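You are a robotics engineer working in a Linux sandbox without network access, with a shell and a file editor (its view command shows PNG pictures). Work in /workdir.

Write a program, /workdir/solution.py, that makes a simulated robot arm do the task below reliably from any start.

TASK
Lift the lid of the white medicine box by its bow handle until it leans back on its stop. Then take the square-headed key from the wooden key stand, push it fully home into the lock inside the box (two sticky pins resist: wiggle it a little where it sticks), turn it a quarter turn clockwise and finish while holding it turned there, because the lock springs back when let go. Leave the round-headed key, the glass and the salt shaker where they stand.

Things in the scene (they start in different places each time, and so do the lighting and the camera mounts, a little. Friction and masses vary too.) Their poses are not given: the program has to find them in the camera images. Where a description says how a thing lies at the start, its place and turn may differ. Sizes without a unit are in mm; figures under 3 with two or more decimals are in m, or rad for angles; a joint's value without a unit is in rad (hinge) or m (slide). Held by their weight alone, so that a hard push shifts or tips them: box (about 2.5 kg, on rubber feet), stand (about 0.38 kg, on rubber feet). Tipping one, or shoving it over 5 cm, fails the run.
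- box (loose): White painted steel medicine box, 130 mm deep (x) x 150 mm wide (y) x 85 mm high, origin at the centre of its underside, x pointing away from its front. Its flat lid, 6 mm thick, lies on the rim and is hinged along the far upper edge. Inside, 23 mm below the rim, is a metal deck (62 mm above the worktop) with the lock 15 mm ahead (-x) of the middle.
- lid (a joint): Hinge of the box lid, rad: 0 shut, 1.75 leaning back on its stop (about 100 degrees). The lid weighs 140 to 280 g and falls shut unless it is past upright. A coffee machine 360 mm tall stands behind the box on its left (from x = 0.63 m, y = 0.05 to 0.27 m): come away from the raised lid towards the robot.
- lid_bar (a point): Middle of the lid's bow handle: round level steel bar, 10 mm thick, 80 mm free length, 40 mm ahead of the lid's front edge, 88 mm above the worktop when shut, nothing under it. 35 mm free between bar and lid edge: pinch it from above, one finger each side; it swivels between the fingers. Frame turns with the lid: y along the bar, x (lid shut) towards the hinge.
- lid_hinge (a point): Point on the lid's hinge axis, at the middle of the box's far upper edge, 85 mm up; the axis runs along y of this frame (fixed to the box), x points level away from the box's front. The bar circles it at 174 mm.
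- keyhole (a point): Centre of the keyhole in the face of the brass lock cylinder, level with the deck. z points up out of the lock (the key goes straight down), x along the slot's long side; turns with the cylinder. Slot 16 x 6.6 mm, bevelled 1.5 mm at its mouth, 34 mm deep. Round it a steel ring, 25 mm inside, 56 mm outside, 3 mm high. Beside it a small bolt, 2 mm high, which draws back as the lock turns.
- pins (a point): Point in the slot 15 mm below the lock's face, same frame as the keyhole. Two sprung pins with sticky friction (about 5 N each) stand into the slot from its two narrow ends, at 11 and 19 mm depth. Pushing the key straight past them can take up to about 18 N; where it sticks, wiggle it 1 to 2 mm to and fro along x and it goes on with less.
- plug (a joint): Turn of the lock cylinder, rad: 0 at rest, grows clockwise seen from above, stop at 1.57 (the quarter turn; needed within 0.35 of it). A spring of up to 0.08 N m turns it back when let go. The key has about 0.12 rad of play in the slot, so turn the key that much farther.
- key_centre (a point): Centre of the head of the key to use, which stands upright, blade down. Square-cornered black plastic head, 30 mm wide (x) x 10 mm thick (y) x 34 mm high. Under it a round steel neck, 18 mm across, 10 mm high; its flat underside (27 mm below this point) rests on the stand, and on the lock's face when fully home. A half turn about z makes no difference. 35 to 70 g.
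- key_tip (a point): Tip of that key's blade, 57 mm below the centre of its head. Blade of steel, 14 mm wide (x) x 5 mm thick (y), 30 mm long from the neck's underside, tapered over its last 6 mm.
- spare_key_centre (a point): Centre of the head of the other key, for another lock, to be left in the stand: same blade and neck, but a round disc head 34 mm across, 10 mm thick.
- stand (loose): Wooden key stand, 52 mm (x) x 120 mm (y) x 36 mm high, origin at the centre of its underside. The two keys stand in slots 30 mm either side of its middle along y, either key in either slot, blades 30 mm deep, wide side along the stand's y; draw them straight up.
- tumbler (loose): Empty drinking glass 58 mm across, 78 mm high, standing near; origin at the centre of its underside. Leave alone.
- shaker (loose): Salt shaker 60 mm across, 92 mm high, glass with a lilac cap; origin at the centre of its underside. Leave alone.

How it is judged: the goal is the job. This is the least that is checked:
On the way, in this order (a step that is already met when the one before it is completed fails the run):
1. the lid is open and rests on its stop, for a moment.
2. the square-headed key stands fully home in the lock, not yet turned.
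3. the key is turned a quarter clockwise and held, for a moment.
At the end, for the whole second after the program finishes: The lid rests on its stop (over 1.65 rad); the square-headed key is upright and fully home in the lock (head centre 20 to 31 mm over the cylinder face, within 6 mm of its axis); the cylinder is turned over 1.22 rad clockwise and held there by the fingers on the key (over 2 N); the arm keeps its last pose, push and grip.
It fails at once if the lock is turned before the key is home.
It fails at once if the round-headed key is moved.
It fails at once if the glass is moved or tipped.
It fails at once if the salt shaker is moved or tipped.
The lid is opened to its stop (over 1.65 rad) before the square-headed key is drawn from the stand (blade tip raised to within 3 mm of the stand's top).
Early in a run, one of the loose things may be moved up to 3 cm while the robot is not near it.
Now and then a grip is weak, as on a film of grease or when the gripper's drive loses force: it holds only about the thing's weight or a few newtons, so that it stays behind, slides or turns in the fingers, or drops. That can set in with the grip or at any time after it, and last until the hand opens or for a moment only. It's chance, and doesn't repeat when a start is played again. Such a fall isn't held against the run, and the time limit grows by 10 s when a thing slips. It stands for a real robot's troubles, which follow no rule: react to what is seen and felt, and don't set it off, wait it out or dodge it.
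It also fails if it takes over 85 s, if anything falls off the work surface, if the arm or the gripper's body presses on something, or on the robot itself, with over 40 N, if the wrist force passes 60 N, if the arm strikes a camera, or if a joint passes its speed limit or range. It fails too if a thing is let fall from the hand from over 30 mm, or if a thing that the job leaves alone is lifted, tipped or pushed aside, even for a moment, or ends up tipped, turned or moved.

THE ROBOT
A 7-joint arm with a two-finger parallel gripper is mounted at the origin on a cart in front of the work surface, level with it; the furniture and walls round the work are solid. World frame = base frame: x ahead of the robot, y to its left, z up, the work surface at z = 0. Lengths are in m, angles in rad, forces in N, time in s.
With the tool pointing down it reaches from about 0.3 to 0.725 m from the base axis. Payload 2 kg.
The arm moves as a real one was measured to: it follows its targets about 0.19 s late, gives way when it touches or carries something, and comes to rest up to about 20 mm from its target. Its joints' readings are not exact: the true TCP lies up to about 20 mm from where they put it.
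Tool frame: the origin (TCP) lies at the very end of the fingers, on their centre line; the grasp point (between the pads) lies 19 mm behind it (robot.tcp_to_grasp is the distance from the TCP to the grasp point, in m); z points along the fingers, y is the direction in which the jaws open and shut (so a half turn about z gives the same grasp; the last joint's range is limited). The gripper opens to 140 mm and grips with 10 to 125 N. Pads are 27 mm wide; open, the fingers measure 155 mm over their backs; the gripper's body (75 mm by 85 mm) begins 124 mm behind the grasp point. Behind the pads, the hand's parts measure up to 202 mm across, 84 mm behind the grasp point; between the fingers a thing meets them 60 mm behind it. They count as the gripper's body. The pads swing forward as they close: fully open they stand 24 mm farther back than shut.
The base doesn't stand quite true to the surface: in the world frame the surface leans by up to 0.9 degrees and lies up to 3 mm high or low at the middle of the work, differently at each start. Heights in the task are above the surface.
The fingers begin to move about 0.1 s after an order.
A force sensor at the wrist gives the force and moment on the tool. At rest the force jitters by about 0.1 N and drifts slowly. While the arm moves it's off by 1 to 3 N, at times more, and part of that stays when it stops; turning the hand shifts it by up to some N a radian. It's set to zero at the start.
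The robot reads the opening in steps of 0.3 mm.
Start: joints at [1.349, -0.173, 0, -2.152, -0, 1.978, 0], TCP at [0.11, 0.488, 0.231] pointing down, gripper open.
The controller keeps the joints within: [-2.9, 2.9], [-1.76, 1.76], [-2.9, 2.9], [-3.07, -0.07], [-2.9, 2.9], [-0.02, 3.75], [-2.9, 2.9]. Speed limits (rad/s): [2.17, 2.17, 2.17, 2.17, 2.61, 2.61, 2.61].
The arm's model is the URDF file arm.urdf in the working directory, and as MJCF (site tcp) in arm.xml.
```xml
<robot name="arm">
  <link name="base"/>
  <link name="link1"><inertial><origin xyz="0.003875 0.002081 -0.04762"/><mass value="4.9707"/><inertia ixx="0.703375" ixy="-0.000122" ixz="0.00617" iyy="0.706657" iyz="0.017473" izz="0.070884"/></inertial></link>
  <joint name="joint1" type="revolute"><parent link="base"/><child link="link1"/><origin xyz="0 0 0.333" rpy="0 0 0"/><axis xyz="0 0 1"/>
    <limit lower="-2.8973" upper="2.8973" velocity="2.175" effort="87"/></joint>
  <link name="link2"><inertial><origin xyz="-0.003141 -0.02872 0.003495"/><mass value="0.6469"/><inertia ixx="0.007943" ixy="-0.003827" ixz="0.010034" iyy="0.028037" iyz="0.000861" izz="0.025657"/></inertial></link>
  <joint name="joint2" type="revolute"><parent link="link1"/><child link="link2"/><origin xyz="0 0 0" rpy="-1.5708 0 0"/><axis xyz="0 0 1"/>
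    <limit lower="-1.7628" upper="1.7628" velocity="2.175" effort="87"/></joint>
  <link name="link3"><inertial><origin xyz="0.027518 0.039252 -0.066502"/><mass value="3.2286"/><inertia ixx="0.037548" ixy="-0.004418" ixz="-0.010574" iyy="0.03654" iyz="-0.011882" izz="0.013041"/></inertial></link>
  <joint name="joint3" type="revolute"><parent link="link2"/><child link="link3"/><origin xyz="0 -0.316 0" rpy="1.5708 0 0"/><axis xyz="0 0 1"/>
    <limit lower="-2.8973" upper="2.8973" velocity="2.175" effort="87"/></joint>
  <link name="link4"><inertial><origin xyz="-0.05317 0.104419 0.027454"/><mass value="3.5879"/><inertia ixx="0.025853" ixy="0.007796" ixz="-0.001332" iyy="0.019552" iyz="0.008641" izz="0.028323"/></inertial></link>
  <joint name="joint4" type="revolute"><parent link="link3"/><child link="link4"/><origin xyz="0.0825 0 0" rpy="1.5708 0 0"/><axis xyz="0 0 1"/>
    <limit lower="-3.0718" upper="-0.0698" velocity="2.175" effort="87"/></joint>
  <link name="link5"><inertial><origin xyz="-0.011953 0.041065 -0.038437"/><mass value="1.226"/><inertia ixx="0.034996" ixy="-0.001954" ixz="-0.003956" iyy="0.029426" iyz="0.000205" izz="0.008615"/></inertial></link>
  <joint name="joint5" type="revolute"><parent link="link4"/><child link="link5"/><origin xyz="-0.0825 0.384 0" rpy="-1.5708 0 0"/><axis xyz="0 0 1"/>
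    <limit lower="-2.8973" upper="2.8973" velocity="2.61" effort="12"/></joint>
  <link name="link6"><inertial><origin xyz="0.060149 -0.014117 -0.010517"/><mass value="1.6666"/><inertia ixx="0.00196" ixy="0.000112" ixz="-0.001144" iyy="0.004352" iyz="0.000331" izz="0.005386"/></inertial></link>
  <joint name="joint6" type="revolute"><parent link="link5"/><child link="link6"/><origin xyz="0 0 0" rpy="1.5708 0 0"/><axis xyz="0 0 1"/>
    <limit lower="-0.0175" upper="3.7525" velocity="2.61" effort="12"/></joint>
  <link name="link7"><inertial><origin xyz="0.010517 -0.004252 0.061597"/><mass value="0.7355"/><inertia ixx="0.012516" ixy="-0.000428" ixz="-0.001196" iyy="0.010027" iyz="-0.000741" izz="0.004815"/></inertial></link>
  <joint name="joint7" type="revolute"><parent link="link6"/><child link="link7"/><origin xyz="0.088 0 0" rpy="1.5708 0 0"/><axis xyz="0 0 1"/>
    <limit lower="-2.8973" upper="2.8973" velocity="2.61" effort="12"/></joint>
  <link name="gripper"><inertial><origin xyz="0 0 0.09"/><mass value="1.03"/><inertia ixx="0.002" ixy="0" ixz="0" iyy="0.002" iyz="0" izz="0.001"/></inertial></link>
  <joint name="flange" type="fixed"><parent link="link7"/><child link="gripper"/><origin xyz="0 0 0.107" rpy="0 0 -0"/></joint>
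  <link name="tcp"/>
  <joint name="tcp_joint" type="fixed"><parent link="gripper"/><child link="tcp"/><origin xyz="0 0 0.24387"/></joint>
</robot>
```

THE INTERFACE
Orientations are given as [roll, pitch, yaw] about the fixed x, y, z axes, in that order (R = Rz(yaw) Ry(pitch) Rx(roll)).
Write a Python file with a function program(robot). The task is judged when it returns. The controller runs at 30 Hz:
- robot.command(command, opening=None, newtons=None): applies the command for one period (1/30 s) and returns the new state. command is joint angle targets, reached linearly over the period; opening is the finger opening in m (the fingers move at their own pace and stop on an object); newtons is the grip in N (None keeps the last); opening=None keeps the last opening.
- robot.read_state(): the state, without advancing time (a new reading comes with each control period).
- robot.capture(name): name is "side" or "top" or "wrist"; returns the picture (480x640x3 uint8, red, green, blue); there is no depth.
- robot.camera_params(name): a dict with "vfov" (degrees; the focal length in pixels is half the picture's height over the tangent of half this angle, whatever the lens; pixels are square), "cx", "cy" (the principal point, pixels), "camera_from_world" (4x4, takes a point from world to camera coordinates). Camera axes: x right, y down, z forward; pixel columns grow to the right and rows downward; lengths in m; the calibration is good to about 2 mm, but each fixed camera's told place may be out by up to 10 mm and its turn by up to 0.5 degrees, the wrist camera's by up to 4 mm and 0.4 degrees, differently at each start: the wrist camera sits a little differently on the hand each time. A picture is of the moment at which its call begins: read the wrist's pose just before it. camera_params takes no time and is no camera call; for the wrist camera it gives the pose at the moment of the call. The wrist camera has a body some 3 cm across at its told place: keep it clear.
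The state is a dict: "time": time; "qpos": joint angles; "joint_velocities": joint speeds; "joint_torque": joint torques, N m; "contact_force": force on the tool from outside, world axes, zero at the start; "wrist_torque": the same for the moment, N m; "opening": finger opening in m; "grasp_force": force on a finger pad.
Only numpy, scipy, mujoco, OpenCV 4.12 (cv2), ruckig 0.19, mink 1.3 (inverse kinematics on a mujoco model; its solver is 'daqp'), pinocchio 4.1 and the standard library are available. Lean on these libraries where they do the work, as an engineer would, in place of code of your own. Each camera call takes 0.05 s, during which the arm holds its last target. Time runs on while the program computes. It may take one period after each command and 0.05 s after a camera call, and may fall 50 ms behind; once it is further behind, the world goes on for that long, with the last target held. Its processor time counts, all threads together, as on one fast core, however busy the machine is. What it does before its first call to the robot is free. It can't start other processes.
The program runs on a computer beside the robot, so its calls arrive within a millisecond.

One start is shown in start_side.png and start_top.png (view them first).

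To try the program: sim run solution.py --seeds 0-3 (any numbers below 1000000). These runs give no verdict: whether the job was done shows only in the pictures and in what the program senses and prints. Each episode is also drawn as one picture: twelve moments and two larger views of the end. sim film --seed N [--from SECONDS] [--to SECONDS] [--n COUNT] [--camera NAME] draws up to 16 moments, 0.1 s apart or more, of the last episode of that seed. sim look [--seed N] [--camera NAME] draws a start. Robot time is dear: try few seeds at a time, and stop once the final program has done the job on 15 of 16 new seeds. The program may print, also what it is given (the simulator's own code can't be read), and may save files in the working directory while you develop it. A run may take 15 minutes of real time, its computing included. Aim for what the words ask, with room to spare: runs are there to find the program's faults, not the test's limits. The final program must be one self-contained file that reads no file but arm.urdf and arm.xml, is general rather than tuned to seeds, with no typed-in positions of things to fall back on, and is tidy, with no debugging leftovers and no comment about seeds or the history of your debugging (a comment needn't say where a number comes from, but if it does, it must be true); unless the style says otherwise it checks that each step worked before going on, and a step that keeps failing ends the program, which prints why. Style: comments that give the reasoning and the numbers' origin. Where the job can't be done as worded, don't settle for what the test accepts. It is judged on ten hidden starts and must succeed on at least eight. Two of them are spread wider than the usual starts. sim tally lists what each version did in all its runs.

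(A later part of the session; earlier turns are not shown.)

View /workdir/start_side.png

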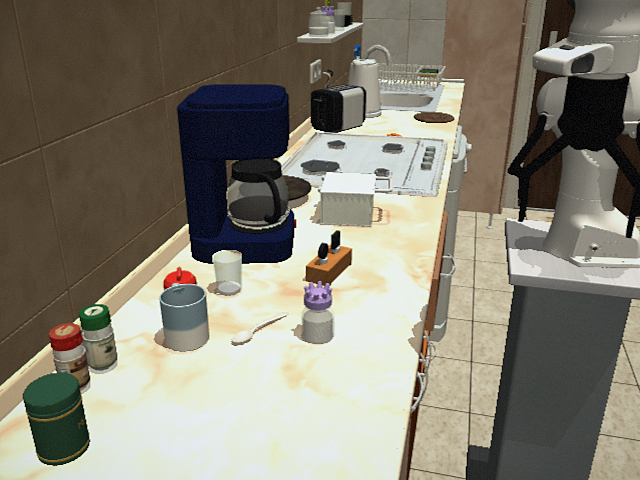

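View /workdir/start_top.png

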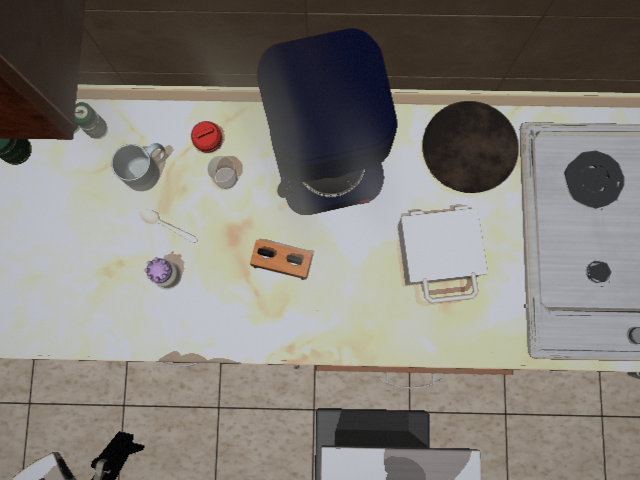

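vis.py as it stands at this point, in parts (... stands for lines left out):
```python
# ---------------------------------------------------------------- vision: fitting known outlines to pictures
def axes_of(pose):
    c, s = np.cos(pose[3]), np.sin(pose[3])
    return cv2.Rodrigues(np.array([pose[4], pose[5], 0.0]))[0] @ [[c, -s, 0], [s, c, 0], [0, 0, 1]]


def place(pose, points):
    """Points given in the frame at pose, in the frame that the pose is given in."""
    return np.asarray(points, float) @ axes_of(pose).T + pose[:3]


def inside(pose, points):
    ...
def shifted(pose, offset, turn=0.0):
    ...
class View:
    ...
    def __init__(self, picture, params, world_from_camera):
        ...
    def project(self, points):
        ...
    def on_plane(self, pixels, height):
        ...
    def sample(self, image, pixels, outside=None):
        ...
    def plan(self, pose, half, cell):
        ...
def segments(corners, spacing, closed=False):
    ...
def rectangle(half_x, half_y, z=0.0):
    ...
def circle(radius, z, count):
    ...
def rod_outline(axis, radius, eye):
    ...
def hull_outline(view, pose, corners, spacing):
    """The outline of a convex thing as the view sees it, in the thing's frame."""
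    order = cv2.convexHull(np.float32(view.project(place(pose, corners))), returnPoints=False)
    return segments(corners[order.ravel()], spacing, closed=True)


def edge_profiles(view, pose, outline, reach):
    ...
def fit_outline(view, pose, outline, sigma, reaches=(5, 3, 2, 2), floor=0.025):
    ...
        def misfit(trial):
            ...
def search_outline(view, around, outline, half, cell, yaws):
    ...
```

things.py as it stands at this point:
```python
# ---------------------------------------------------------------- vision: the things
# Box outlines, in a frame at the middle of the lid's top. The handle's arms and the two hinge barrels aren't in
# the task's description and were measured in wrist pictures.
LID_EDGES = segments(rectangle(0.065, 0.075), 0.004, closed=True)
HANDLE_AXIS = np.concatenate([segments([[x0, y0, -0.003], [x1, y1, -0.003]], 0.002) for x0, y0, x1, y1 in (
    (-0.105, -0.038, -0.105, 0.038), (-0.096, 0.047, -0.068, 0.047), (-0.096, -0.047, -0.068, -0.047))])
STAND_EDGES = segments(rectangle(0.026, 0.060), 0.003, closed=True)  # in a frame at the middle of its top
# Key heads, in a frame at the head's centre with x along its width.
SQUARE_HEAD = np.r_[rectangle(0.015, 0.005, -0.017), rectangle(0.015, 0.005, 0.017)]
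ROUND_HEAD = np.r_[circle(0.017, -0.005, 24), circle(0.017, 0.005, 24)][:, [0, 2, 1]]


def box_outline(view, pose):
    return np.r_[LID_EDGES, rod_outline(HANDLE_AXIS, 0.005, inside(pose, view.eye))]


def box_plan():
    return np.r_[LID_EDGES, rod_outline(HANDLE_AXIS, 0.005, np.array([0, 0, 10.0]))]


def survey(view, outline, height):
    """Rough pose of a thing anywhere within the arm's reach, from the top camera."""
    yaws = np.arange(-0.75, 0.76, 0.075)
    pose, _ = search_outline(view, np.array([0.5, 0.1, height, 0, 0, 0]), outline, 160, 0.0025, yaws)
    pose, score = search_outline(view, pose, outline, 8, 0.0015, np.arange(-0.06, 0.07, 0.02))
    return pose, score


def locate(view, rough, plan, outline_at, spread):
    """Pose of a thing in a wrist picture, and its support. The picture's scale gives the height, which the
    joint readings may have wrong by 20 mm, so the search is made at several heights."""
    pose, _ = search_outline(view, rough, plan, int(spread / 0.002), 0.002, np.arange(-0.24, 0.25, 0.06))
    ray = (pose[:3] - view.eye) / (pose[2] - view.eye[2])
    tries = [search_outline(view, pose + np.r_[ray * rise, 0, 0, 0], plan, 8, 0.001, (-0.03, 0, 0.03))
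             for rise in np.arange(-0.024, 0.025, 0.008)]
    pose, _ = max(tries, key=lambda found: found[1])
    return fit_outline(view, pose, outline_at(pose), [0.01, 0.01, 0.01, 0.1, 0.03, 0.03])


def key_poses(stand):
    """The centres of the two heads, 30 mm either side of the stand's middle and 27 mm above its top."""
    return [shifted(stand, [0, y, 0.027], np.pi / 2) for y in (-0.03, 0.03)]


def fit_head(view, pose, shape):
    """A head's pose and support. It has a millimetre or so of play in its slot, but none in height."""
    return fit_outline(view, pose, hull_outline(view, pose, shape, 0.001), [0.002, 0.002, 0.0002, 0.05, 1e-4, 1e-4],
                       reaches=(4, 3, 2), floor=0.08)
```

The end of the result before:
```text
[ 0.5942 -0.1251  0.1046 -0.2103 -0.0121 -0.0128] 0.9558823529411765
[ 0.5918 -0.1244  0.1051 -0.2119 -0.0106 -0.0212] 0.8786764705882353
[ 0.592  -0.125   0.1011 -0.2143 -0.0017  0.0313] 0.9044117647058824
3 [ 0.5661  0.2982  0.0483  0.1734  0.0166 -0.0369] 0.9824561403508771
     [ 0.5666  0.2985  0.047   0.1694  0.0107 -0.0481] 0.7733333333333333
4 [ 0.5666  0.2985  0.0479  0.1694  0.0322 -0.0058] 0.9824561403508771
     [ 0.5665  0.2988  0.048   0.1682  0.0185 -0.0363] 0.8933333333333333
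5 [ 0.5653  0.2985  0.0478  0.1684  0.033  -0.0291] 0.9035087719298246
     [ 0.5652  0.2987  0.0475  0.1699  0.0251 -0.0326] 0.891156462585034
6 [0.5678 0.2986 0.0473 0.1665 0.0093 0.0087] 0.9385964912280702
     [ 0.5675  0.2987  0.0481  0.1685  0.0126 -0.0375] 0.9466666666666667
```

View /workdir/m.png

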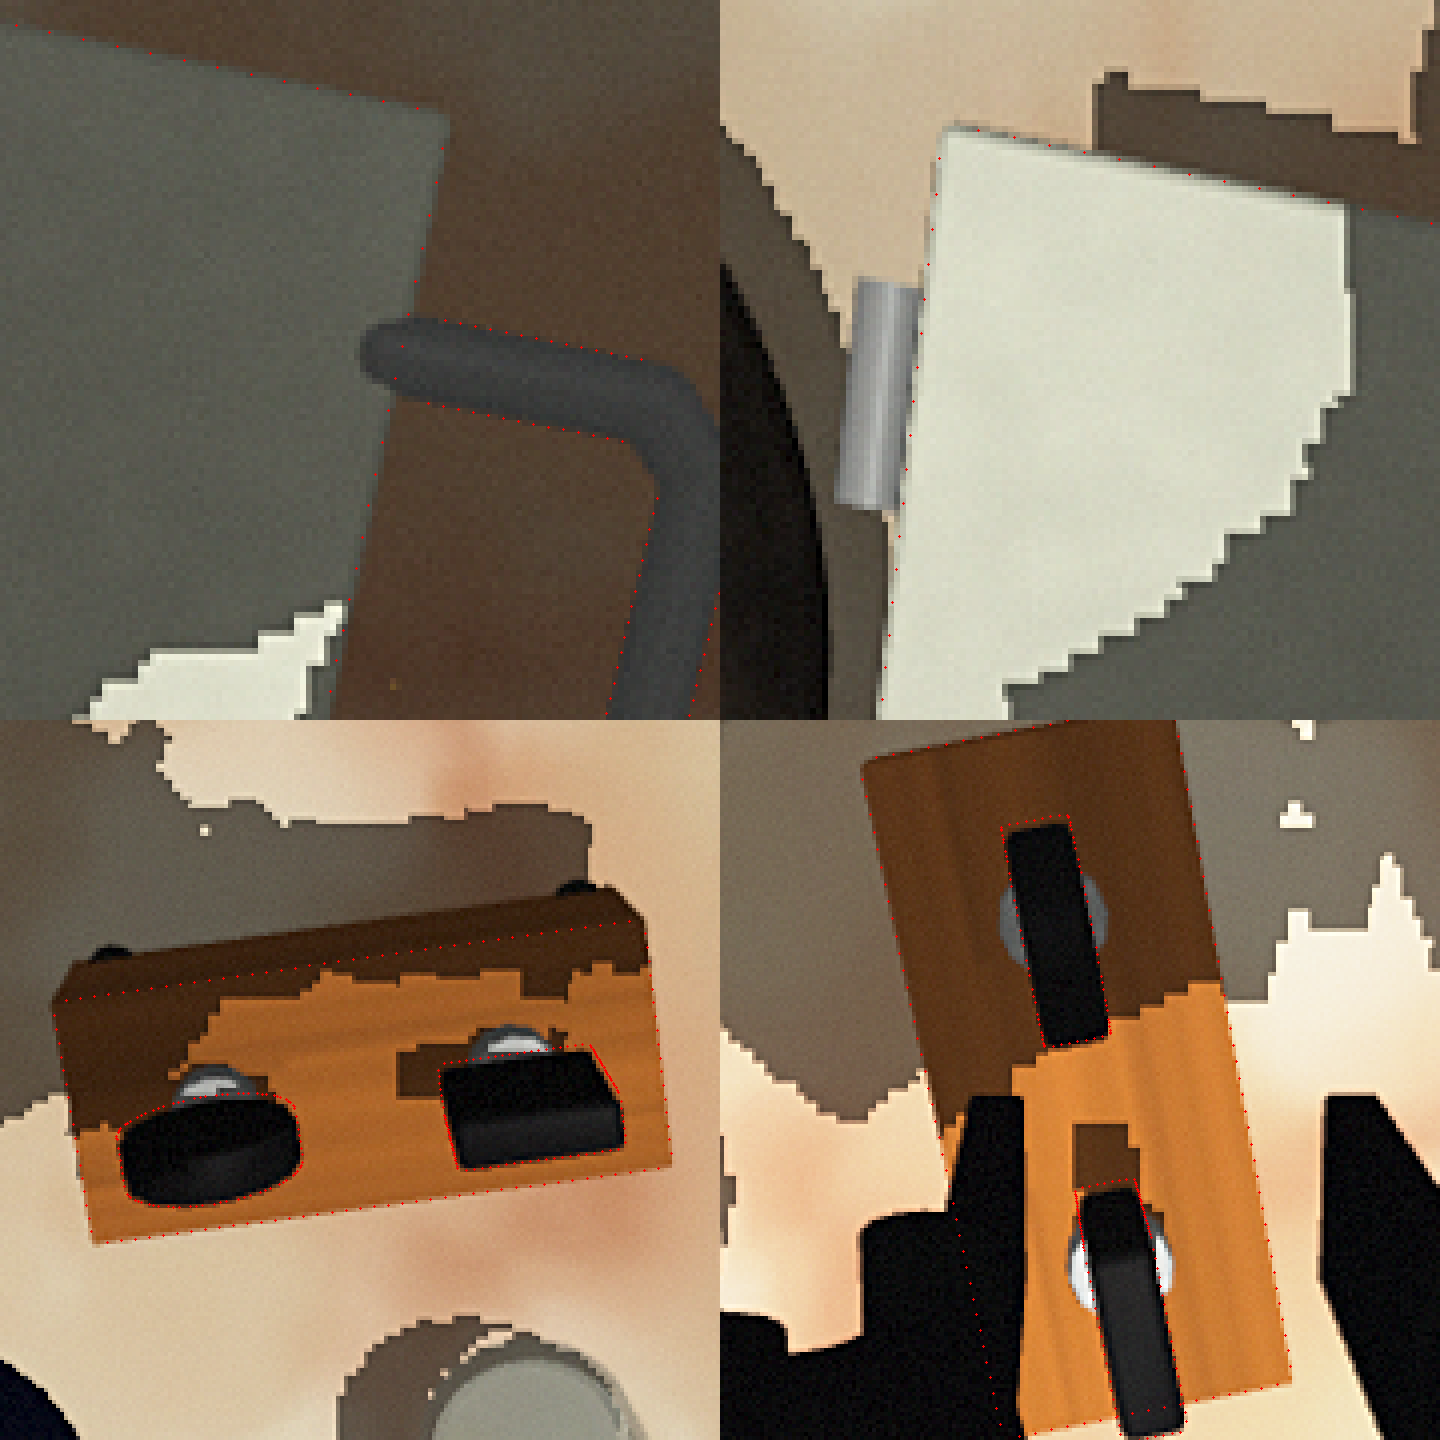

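```bash
cd /workdir; cat > head.py <<'E'
"""Open the medicine box, fetch the square-headed key, push it home and hold it turned.

A pose is (x, y, z, yaw, tilt about x, tilt about y) in the world frame as the joint readings give it. That frame
is out by up to 20 mm and a few degrees, so everything that is touched is first measured with the wrist camera
from close by: the error then is the same for the hand and for the thing.
"""
import cv2
import mink
import mujoco
import numpy as np
from ruckig import InputParameter, OutputParameter, Result, Ruckig, Synchronization
from scipy.optimize import least_squares

cv2.setNumThreads(1)


class StepFailed(Exception):
    """A step's check didn't hold; the message says what was seen or felt."""


E
cat > arm.py <<'E'
# ---------------------------------------------------------------- the arm
DT = 1 / 30
# The arm acts as springs and dampers on the joints and on the flange, with dry friction in the joints. These
# figures were fitted to its logged targets, angles and torques.
JOINT_STIFFNESS = np.array([40, 30, 50, 25, 35, 25, 10.0])
JOINT_DAMPING = np.array([4, 6, 5, 5, 3, 2, 1.0])
FLANGE_STIFFNESS = np.array([400, 400, 400, 15, 15, 15.0])
FLANGE_DAMPING = np.array([37, 37, 37, 2, 2, 2.0])
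FRICTION = np.array([1.0, 1.2, 0.9, 0.87, 0.9, 0.77, 0.54])  # N m
POINT_DOWN = np.diag([1.0, -1.0, -1.0])  # the tool's axes in the frame of its pose
BUMP = 15.0  # N; well over the sensor's error in motion, well under the 40 N allowed


class Arm:
    """Moves the TCP along pose references, making up for the arm's friction and lag."""

    def __init__(self, robot):
        self.robot = robot
        self.model = mujoco.MjModel.from_xml_path("arm.xml")
        self.data = mujoco.MjData(self.model)
        self.solver = mink.Configuration(self.model)
        self.reach_task = mink.FrameTask("tcp", "site", position_cost=1.0, orientation_cost=0.5)
        # Holding joint 3 near zero takes up the spare freedom, so that a pose always gives the same angles.
        self.elbow_task = mink.PostureTask(self.model, [0, 0, 0.02, 0, 0, 0, 0])
        self.elbow_task.set_target(np.zeros(7))
        self.limits = [mink.ConfigurationLimit(self.model, min_distance_from_limits=0.08)]
        self.state = robot.read_state()
        self.path = [self.state["qpos"].copy()] * 5  # the latest joint references, newest first
        self.trim = np.zeros(7)  # N m; learnt torque for the weight and friction that the model misses
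        self.pose = np.zeros(6)
        self.pose = self.measured()
        self.opening = self.newtons = None

    def tool_frame(self, qpos):
        self.data.qpos[:] = qpos
        mujoco.mj_kinematics(self.model, self.data)
        frame = np.eye(4)
        frame[:3, :3], frame[:3, 3] = self.data.site("tcp").xmat.reshape(3, 3), self.data.site("tcp").xpos
        return frame

    def measured(self):
        """The TCP's pose by the joint readings."""
        frame = self.tool_frame(self.state["qpos"])
        return pose_of(frame[:3, :3] @ POINT_DOWN, frame[:3, 3], self.pose[3])

    @property
    def force(self):
        return self.state["contact_force"]

    def joints_for(self, pose):
        self.solver.update(self.path[0])
        self.reach_task.set_target(mink.SE3.from_rotation_and_translation(
            mink.SO3.from_matrix(axes_of(pose) @ POINT_DOWN), pose[:3]))
        for _ in range(2):
            change = mink.solve_ik(self.solver, [self.reach_task, self.elbow_task], 1.0, "daqp", 1e-4,
                                   limits=self.limits)
            self.solver.integrate_inplace(change, 1.0)
        limit = 1.6 * DT  # a quarter under the slowest joint's speed limit
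        return self.path[0] + np.clip(self.solver.q - self.path[0], -limit, limit)

    def step(self, pose, firm=True, push=(0, 0, 0)):
        """One control period towards pose, with an added force push at the TCP.

        Firm, the arm works off its error. Otherwise it stays a soft spring, for when a thing guides the hand.
        """
        self.pose = np.array(pose, float)
        path = self.path = [self.joints_for(self.pose)] + self.path[:4]
        self.data.qpos[:] = self.state["qpos"]
        mujoco.mj_forward(self.model, self.data)
        flange, tcp, inertial = np.zeros((6, 7)), np.zeros((3, 7)), np.zeros(7)
        mujoco.mj_jacBody(self.model, self.data, flange[:3], flange[3:], self.model.body("gripper").id)
        mujoco.mj_jacSite(self.model, self.data, tcp, None, self.model.site("tcp").id)
        stiffness = np.diag(JOINT_STIFFNESS) + flange.T @ (FLANGE_STIFFNESS[:, None] * flange)
        damping = np.diag(JOINT_DAMPING) + flange.T @ (FLANGE_DAMPING[:, None] * flange)
        speed = (path[0] - path[1]) / DT
        mujoco.mj_mulM(self.model, self.data, inertial, (path[0] - 2 * path[1] + path[2]) / DT ** 2)
        # Targets act 0.08 s late, so the reading belongs to the reference of 3.4 periods ago. The gains below
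        # were tuned on a simulation of the fitted arm with its friction varied by a quarter.
        error = 0.6 * path[3] + 0.4 * path[4] - self.state["qpos"]
        coming = error + 0.15 * ((path[3] - path[4]) / DT - self.state["joint_velocities"])
        urge = coming / 0.0008 if firm else coming / 0.01
        if firm:
            self.trim += DT * (FRICTION * np.clip(urge, -1, 1) + 4 * stiffness @ error)
            self.trim = np.clip(self.trim, -4 * FRICTION, 4 * FRICTION)
        torque = (damping @ speed + inertial + self.trim + tcp.T @ push
                  + 0.8 * FRICTION * np.clip(speed / 0.002 + urge, -1, 1))
        target = path[0] + np.linalg.solve(stiffness, torque) + (0.4 * coming if firm else 0)
        self.state = self.robot.command(target, self.opening, self.newtons)

    def line(self, goal, speed, turn_speed=1.3):
        """Poses, one a period, along a smooth straight move from the present reference to goal."""
        planner, plan, out = Ruckig(6, DT), InputParameter(6), OutputParameter(6)
        plan.current_position, plan.target_position = self.pose.tolist(), list(goal)
        plan.max_velocity = [speed] * 3 + [turn_speed] * 3
        plan.max_acceleration = [0.6] * 3 + [2.5] * 3
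        plan.max_jerk = [3.0] * 3 + [12.0] * 3
        plan.synchronization = Synchronization.Phase
        result = Result.Working
        while result == Result.Working:
            result = planner.update(plan, out)
            yield np.array(out.new_position)
            out.pass_to_input(plan)

    def move(self, goal, speed=0.3, firm=True, bump=BUMP):
        """A straight move that backs off and fails if the hand runs into something."""
        start = self.pose.copy()
        for pose in self.line(goal, speed):
            self.step(pose, firm)
            if np.linalg.norm(self.force) > bump:
                felt = np.linalg.norm(self.force)
                self.pose = self.measured()
                back = start - self.pose
                for pose in self.line(self.pose + back * min(1, 0.03 / np.linalg.norm(back[:3])), 0.1):
                    self.step(pose, firm=False)
                raise StepFailed(f"the hand met {felt:.0f} N on its way")

    def wait(self, seconds, firm=True):
        for _ in range(round(seconds / DT)):
            self.step(self.pose, firm)

    def settle(self, within=0.001):
        """Wait, a second at most, until the TCP has stayed that near its reference for four periods."""
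        calm = 0
        for _ in range(30):
            self.step(self.pose)
            calm = calm + 1 if np.linalg.norm(self.measured()[:3] - self.pose[:3]) < within else 0
            if calm == 4:
                return

    def jaws(self, opening, newtons=None, firm=True):
        """Order the fingers and wait until they have come to rest."""
        self.opening, self.newtons = opening, newtons
        self.wait(0.2, firm)
        readings = []
        while len(readings) < 4 or (np.ptp(readings[-4:]) > 0.0004 and len(readings) < 45):
            self.step(self.pose, firm)
            readings.append(self.state["opening"])


E
python - <<'E'
s=open('vis.py').read()
s=s.replace('''def place(pose''','''def pose_of(axes, origin, near_yaw):
    """The pose with these axes; of the yaws a whole turn apart, the one nearest near_yaw."""
    lean = np.cross([0, 0, 1.0], axes[:, 2])
    tilt = lean / np.sinc(np.arccos(min(axes[2, 2], 1)) / np.pi)
    level = cv2.Rodrigues(-tilt)[0] @ axes
    turn = np.arctan2(level[1, 0], level[0, 0]) - near_yaw
    return np.r_[origin, near_yaw + (turn + np.pi) % (2 * np.pi) - np.pi, tilt[:2]]


def place(pose''',1)
open('vis.py','w').write(s)
s=open('things.py').read()
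a=s.index('# Key heads'); b=s.index('def box_outline')
s=s[:a]+'''# Key heads, in a frame at the head's centre with x along its width. Pictures show edges rounded by about 2 mm.
ROUNDING = 0.002 * np.array([step / np.linalg.norm(step) for step in np.array(list(np.ndindex(3, 3, 3))) - 1
                             if step.any()])
SQUARE_CORE = np.r_[rectangle(0.013, 0.003, -0.015), rectangle(0.013, 0.003, 0.015)]
SQUARE_HEAD = (SQUARE_CORE[:, None] + ROUNDING).reshape(-1, 3)
ROUND_HEAD = np.concatenate([circle(radius, y, 32) for radius, y in (
    (0.0155, -0.005), (0.017, -0.0035), (0.017, 0.0035), (0.0155, 0.005))])[:, [0, 2, 1]]
# The pads' tips with the hand fully open, in the tool frame: 27 mm wide, 140 mm apart, 24 mm behind the TCP.
PAD_TIPS = np.concatenate([segments([[-0.0135, side * 0.077, 0], [-0.0135, side * 0.07, 0],
                                     [0.0135, side * 0.07, 0]], 0.001) for side in (-1, 1)])
PAD_TIPS_POSE = np.array([0, 0, -0.024, 0, 0, 0])


'''+s[b:]
open('things.py','w').write(s)
s=open('vis.py').read()
s=s.replace('''    order = cv2.convexHull(np.float32(view.project(place(pose, corners))), returnPoints=False)
    return segments(corners[order.ravel()], spacing, closed=True)
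''','''    pixels = np.float32(view.project(place(pose, corners)))
    order = cv2.convexHull(pixels, returnPoints=False).ravel()
    ring, flat = corners[np.r_[order, order[0]]], pixels[np.r_[order, order[0]]]
    run = np.r_[0, np.cumsum(np.linalg.norm(np.diff(flat, axis=0), axis=1))]
    marks = np.arange(0, run[-1], spacing)
    points = np.stack([np.interp(marks, run, column) for column in ring.T], 1)
    along = np.diff(ring, axis=0)[np.searchsorted(run, marks, side="right") - 1]
    return np.c_[points, along / np.linalg.norm(along, axis=1)[:, None]]
''').replace("as the view sees it, in the thing's frame.","as the view sees it, a point every spacing pixels, in the thing's frame.")
open('vis.py','w').write(s)
E
cat > t2.py <<'E'
exec(open('t1.py').read().split('def fing')[0]); exec(open('things.py').read())
Xc=X.copy(); Xc[:3,3]-=[.0032,-.0027,-.001]
V=[View(s[3],s[2],fk(s[1]['qpos'])@Xc) for s in shots]; ims=[]
for k in (3,4,5,6):
    st,su=locate(V[k],np.array([.556,.3,.036,.15,0,0]),STAND_EDGES,lambda p:STAND_EDGES,.06); print(k,st,su)
    for sg in (-1,1):
      hs=[sh[:,[1,0,2]]+[0,y*sg,.027] for sh,y in ((ROUND_HEAD,-.03),(SQUARE_HEAD,.03))]
      o=np.concatenate([STAND_EDGES]+[hull_outline(V[k],st,h,2) for h in hs])
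      p,su=fit_outline(V[k],st,o,[.01,.01,.01,.1,.03,.03]); print('    ',p,su)
    if k in(3,5): ims.append(draw(V[k],p,o,V[k].project(p[:3]),60,6))
cv2.imwrite('m.png',np.hstack(ims))
T=View(shots[0][3],shots[0][2],np.linalg.inv(shots[0][2]['camera_from_world']))
cv2.imwrite('m2.png',np.hstack([cv2.convertScaleAbs(cv2.resize(shots[0][3][60:260,240:440,::-1],None,fx=4,fy=4),alpha=3)]))
print(T.on_plane([[290,185],[395,160]],.36), T.on_plane([[288,190]],.15))
E
python t2.py
```

View /workdir/m.png

```text
3 [ 0.5661  0.2982  0.0483  0.1734  0.0166 -0.0369] 0.9824561403508771
     [ 0.5661  0.2985  0.0482  0.1665 -0.0071 -0.0405] 0.7427385892116183
     [ 0.5663  0.2984  0.048   0.1691  0.006  -0.0338] 0.9666666666666667
4 [ 0.5666  0.2985  0.0479  0.1694  0.0322 -0.0058] 0.9824561403508771
     [ 0.5665  0.2986  0.0483  0.1683  0.0256 -0.0349] 0.9523809523809523
     [ 0.5664  0.2987  0.0486  0.1678  0.0135 -0.0367] 0.9704641350210971
5 [ 0.5653  0.2985  0.0478  0.1684  0.033  -0.0291] 0.9035087719298246
     [ 0.5653  0.2986  0.0475  0.1697  0.0308 -0.0326] 0.9169960474308301
     [ 0.5652  0.2988  0.0482  0.1694  0.0145 -0.0357] 0.9386973180076629
6 [0.5678 0.2986 0.0473 0.1665 0.0093 0.0087] 0.9385964912280702
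     [ 0.5676  0.2985  0.0478  0.1692  0.0241 -0.0356] 0.958904109589041
     [ 0.5675  0.2986  0.0486  0.1686  0.0092 -0.0389] 0.9417040358744395
[[0.6012 0.2299 0.36  ]
 [0.6419 0.0635 0.36  ]] [[0.6483 0.2435 0.15  ]]
```

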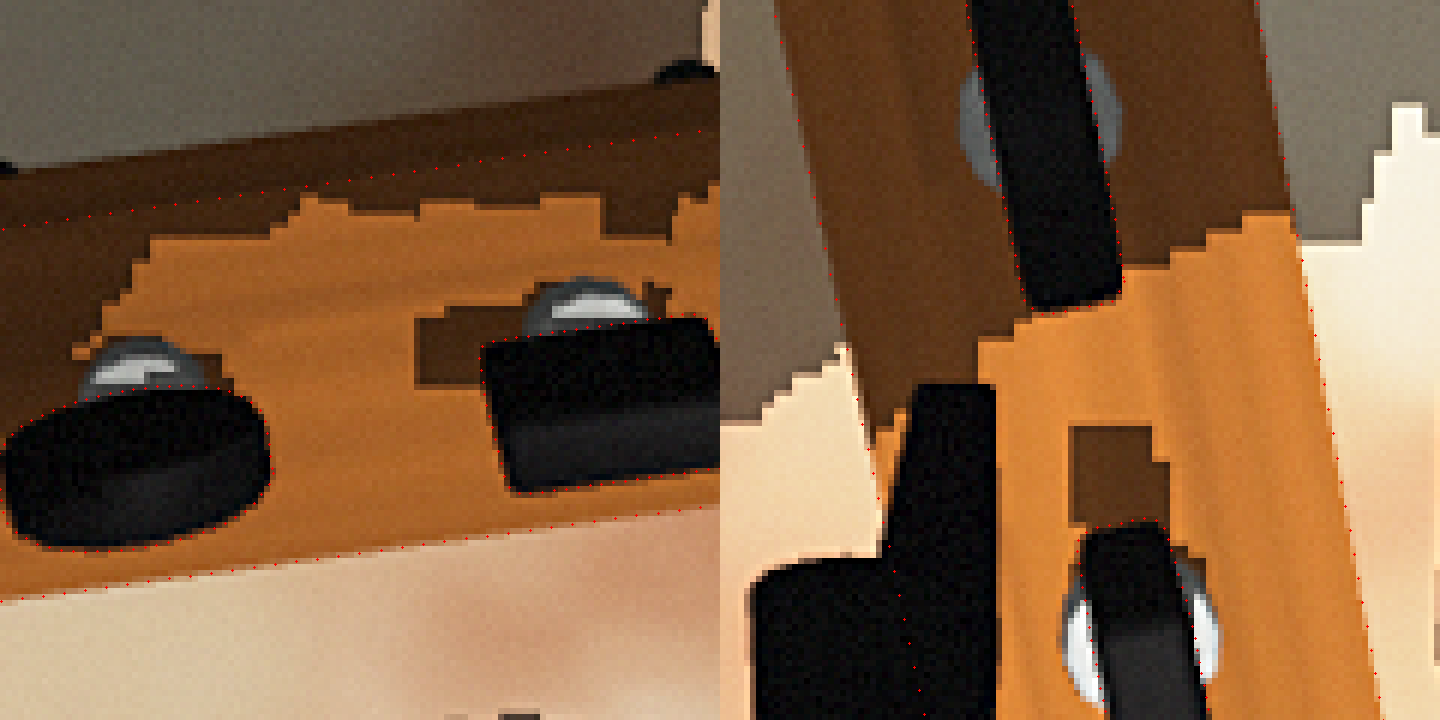

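```bash
cd /workdir; cat > task.py <<'E'
HINGE = np.array([0.069, 0, -0.006]); BAR = np.array([-0.105, 0, -0.003])
def fit_stand(view, pose, square):
    heads = [hull_outline(view, pose, shape[:, [1, 0, 2]] + [0, side * 0.03, 0.027], 2)
             for shape, side in ((SQUARE_HEAD, square), (ROUND_HEAD, -square))]
    return fit_outline(view, pose, np.concatenate([STAND_EDGES] + heads), [0.01, 0.01, 0.01, 0.1, 0.02, 0.02])

class Job:
    def __init__(self, robot):
        self.robot, self.arm = robot, Arm(robot)
        self.mount = np.linalg.inv(robot.camera_params("wrist")["camera_from_world"] @ self.arm.tool_frame(self.arm.state["qpos"]))
    def fixed_view(self, name):
        params = self.robot.camera_params(name)
        return View(self.robot.capture(name), params, np.linalg.inv(params["camera_from_world"]))
    def calibrate(self):
        view = View(self.robot.capture("wrist"), self.robot.camera_params("wrist"), self.mount)
        pose, _ = search_outline(view, PAD_TIPS_POSE, PAD_TIPS, 18, 0.0005, [0])
        pose, support = fit_outline(view, pose, PAD_TIPS, [0.004, 0.004, 0.004, 0.01, 1e-5, 1e-5])
        print('cal', pose, support)
        fix = np.eye(4); fix[:3, :3] = axes_of(pose).T; fix[:3, 3] = PAD_TIPS_POSE[:3] - axes_of(pose).T @ pose[:3]
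        self.mount = fix @ self.mount
    def wrist_view(self):
        self.arm.state = state = self.robot.read_state()
        tool = self.arm.tool_frame(state["qpos"])
        view = View(self.robot.capture("wrist"), self.robot.camera_params("wrist"), tool @ self.mount)
        return view
def program(robot):
    np.set_printoptions(precision=4, suppress=True)
    j = Job(robot); arm = j.arm
    top = j.fixed_view('top')
    box, _ = survey(top, box_plan(), 0.091); stand, _ = survey(top, STAND_EDGES, 0.036)
    arm.move(shifted(stand, [-0.085, 0, 0.125]))
    arm.settle(); j.calibrate(); v = j.wrist_view()
    stand, su = locate(v, stand, STAND_EDGES, lambda p: STAND_EDGES, 0.06)
    fits = [fit_stand(v, stand, s) for s in (-1, 1)]; print(fits)
    k = int(fits[1][1] > fits[0][1]); stand = fits[k][0]; square = 2 * k - 1
    turn = np.arctan2(box[1], box[0]) - np.arctan2(stand[1], stand[0])
    tilt = place([0, 0, 0, turn, 0, 0], [*stand[4:], 0])[:2]
    box[4:] = tilt; box[2] = stand[2] + 0.055
    over = shifted(box, BAR + [0, 0, 0.10], np.pi / 2)
    arm.move(np.r_[min(arm.pose[0], 0.45), 0.1, over[2], 1.0, tilt]); arm.move(over); arm.settle()
    v = j.wrist_view(); box, su = locate(v, box, box_plan(), lambda p: box_outline(v, p), 0.06); print('box', box, su, tilt)
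    box[4:] = tilt; box, su = fit_outline(v, box, box_outline(v, box), [.01, .01, .01, .1, .003, .003]); print(box, su)
    arm.opening = 0.032
    arm.move(shifted(box, BAR + [0, 0, 0.025], np.pi / 2)); arm.settle(); j.wrist_view()
    arm.move(shifted(box, BAR + [0, 0, -0.02], np.pi / 2), 0.1); arm.settle()
    arm.jaws(0, 20, firm=False); print('bar', arm.state['opening'], arm.state['grasp_force'], arm.force)
    def on_arc(a):
        bar = HINGE + cv2.Rodrigues(np.array([0, a, 0.]))[0] @ (BAR - HINGE)
        pose = shifted(box, bar, np.pi / 2)
        pose[4:] += -0.2 * a * axes_of(box)[:2, 1]
        return shifted(pose, [0, 0, -0.02])
    n = 105
    for i in range(1, n + 1):
        u = i / n; arm.step(on_arc(1.70 * (10*u**3-15*u**4+6*u**5)), firm=False)
    arm.wait(0.3, False); j.wrist_view(); j.fixed_view('side')
    arm.jaws(0.036, firm=False); j.wrist_view()
    arm.move(shifted(arm.pose, [0, 0, 0.05]), 0.15, firm=False)
    lock = shifted(box, [-0.015, 0, -0.029])
    a = shifted(lock, [-0.03, 0.03, 0], np.pi / 2); a[2] = arm.pose[2]; arm.move(a); arm.settle(); j.wrist_view(); j.fixed_view('side'); j.fixed_view('top')
    arm.move(shifted(lock, [0, 0.03, 0.09], np.pi / 2)); arm.settle(); j.wrist_view()
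    print('lock', lock)
    arm.opening = 0.028
    arm.move(shifted(lock, [-0.1, 0.03, 0.12], np.pi / 2))
    key = key_poses(stand)[k]
    a = shifted(key, [0, 0, 0.09]); a[0] = min(a[0], 0.48); arm.move(a)
    arm.move(shifted(key, [0, 0, 0.05])); arm.settle(); v = j.wrist_view(); j.fixed_view('side')
    stand, su = locate(v, stand, STAND_EDGES, lambda p: STAND_EDGES, 0.05)
    stand, su = fit_stand(v, stand, square); print(stand, su); key = key_poses(stand)[k]
    arm.move(shifted(key, [0, 0, 0.025])); arm.settle(); v = j.wrist_view()
    stand, su = fit_stand(v, stand, square); print(stand, su); key = key_poses(stand)[k]
    arm.move(shifted(key, [0, 0, -0.014]), 0.06); arm.settle(0.0005); j.wrist_view()
    arm.jaws(0, 50, firm=False); print('key', arm.state['opening'], arm.state['grasp_force'], arm.force); j.wrist_view()
    arm.move(shifted(arm.pose, [0, 0, 0.04]), 0.05); j.wrist_view()
    arm.move(shifted(arm.pose, [0, 0, 0.09]), 0.2); j.wrist_view()
    a = arm.pose.copy(); a[0] = min(a[0], 0.48); arm.move(a)
    arm.move(shifted(lock, [-0.1, 0.0, 0.12], np.pi / 2)); j.fixed_view('side')
    arm.move(shifted(lock, [0, 0.03, 0.09], np.pi / 2)); arm.settle(); j.wrist_view()
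    arm.move(shifted(lock, [0, 0, 0.055], np.pi / 2)); arm.settle(); j.wrist_view(); j.fixed_view('side')
E
cat > rec.py <<'E'


import pickle as _pk, traceback as _tb
_program = program
class _Rec:
    def __init__(s, r): s.r = r; s.log = []; s.shots = []; s.tcp_to_grasp = r.tcp_to_grasp; s.arm=None
    def read_state(s): return s.r.read_state()
    def camera_params(s, n): return s.r.camera_params(n)
    def capture(s, n):
        st = s.r.read_state(); P = s.r.camera_params(n); im = s.r.capture(n); s.shots.append((n, st, P, im)); return im
    def command(s, q, o=None, n=None):
        st = s.r.command(q, o, n); s.log.append((_ARM[0].pose.copy(), np.array(q), st, _ARM[0].trim.copy(), _ARM[0].path[0])); return st
_ARM=[None]; _ai=Arm.__init__
def _init(self,r): _ai(self,r); _ARM[0]=self
Arm.__init__=_init
_VIEWS=[]; _vi=View.__init__
def _vinit(self,pic,par,T): _vi(self,pic,par,T); _VIEWS.append((len(_R[0].shots)-1,T.copy()))
View.__init__=_vinit
_R=[None]
def program(robot):
    r = _R[0] = _Rec(robot); np.set_printoptions(precision=4, suppress=True,linewidth=200)
    key = '%05d' % (abs(robot.camera_params('top')['camera_from_world'][:3, 3].sum()) * 1e7 % 1e5); print('id', key)
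    try: _program(r)
    except Exception: print(_tb.format_exc())
    finally: _pk.dump((r.log, r.shots, _VIEWS), open(f'data/run_{key}.pkl', 'wb'))
E
cat > build.sh <<'E'
cat head.py vis.py <(echo; echo) things.py <(echo; echo) arm.py task.py > build.py; cat build.py rec.py > dev.py
E
cat > show.py <<'E'
import sys,pickle,cv2,numpy as np
log,shots,views=pickle.load(open(f'data/run_{sys.argv[1]}.pkl','rb'))
print([(i,s[0][0],round(s[1]['time'],1)) for i,s in enumerate(shots)])
ks=[int(a) for a in sys.argv[2].split(',')]
ims=[shots[k][3][:,:,::-1] for k in ks]
if len(sys.argv)>3:
    x,y,w,h,s=map(int,sys.argv[3].split(',')); ims=[cv2.resize(i[y:y+h,x:x+w],None,fx=s,fy=s,interpolation=cv2.INTER_NEAREST) for i in ims]
n=3 if len(ims)>4 else 2
while len(ims)%n: ims.append(ims[0]*0)
cv2.imwrite('m.png',np.vstack([np.hstack(ims[i:i+n]) for i in range(0,len(ims),n)]))
E
bash build.sh; sim run dev.py --seeds 4
```

```text
seed 4: ran (30.78 s, 0.5 s of it while the program computed)
  peaks (forces smoothed over 0.04 s; joint_speed as a share of its limit): {'wrist_N': 4.98, 'joint_speed': 0.59}
  printed:
    id 42846
    cal [ 0.0001 -0.0018 -0.021  -0.0052 -0.      0.    ] 1.0
    [(array([ 0.5105,  0.179 ,  0.0478, -0.2786, -0.0002, -0.0246]), np.float64(0.946058091286307)), (array([ 0.5105,  0.1788,  0.0476, -0.2667,  0.0208, -0.0342]), np.float64(0.7095435684647303))]
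    box [ 0.5863 -0.1518  0.1096 -0.1838 -0.0007 -0.0237] 0.9375 [-0.0134 -0.0207]
    [ 0.5864 -0.1517  0.1093 -0.188  -0.0129 -0.0257] 0.9191176470588235
    bar 0.008372000000000001 21.69759303331375 [-0.7884 -0.6457  0.5012]
    lock [ 0.5724 -0.1493  0.0799 -0.188  -0.0129 -0.0257]
    [ 0.5102  0.1787  0.0457 -0.2776 -0.0011 -0.0205] 0.8770491803278688
    [ 0.5095  0.179   0.0455 -0.2772 -0.0015 -0.02  ] 0.8953488372093024
    key 0.00805 50.13778209686279 [-0.3539  0.5737  0.0115]
seed 4 drawn, picture: /workdir/pics/film_15_4.png
1 run
```

View /workdir/pics/film_15_4.png

```bash
cd /workdir; python show.py 42846 2,3,4,5,8,11,15,17,21
```

View /workdir/m.png

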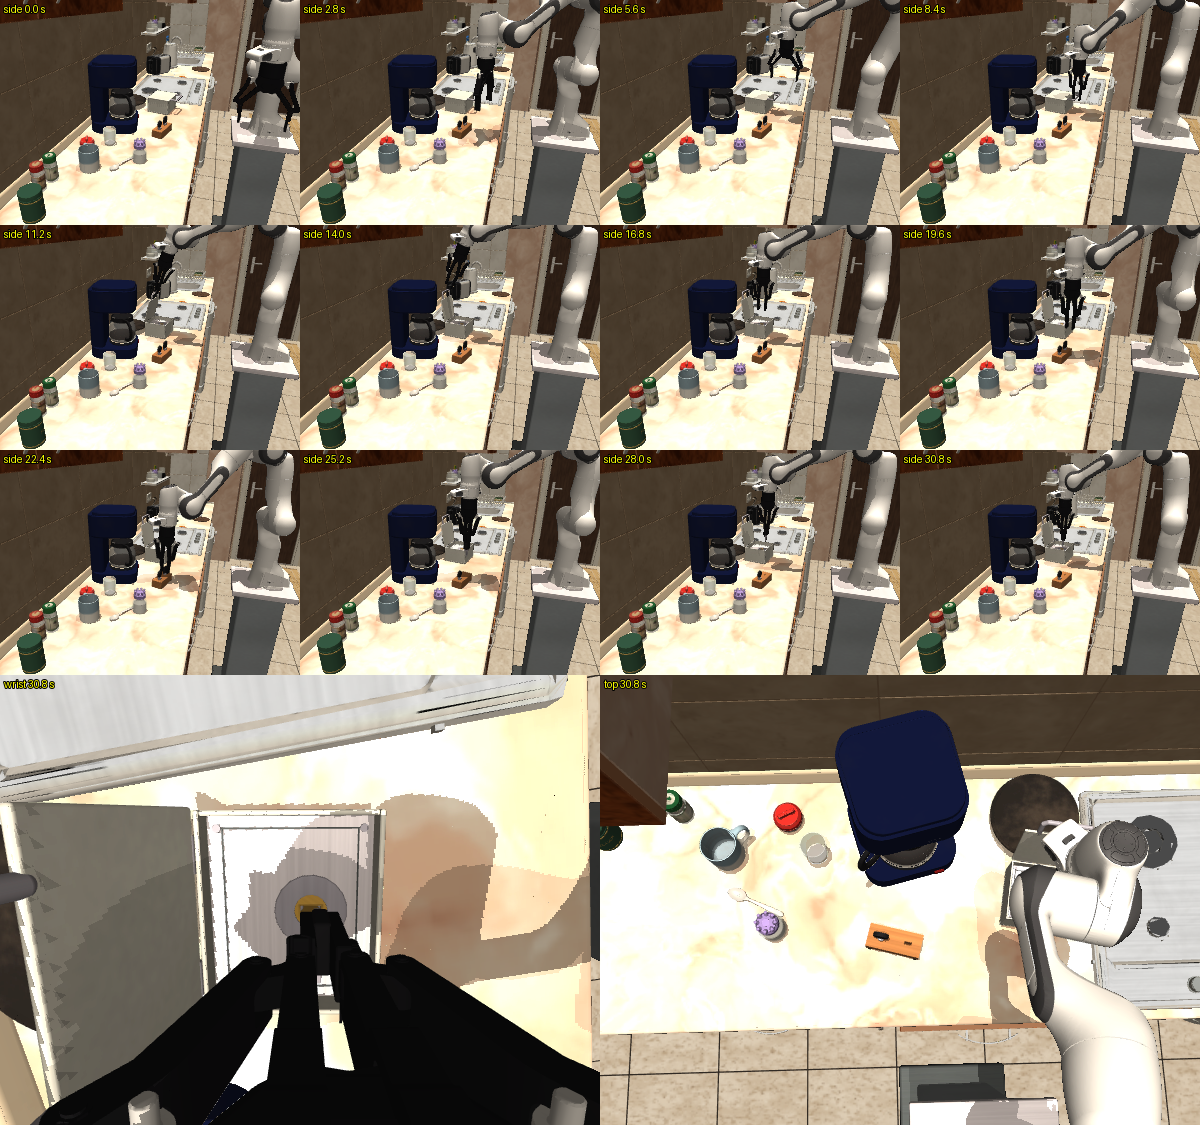

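```text
[(0, 't', 0.0), (1, 'w', 2.4), (2, 'w', 2.5), (3, 'w', 5.8), (4, 'w', 7.4), (5, 'w', 12.5), (6, 's', 12.6), (7, 'w', 13.0), (8, 'w', 15.1), (9, 's', 15.2), (10, 't', 15.2), (11, 'w', 16.8), (12, 'w', 20.3), (13, 's', 20.4), (14, 'w', 21.2), (15, 'w', 22.4), (16, 'w', 22.8), (17, 'w', 23.9), (18, 'w', 24.9), (19, 's', 27.2), (20, 'w', 28.5), (21, 'w', 29.4), (22, 's', 29.4)]
```

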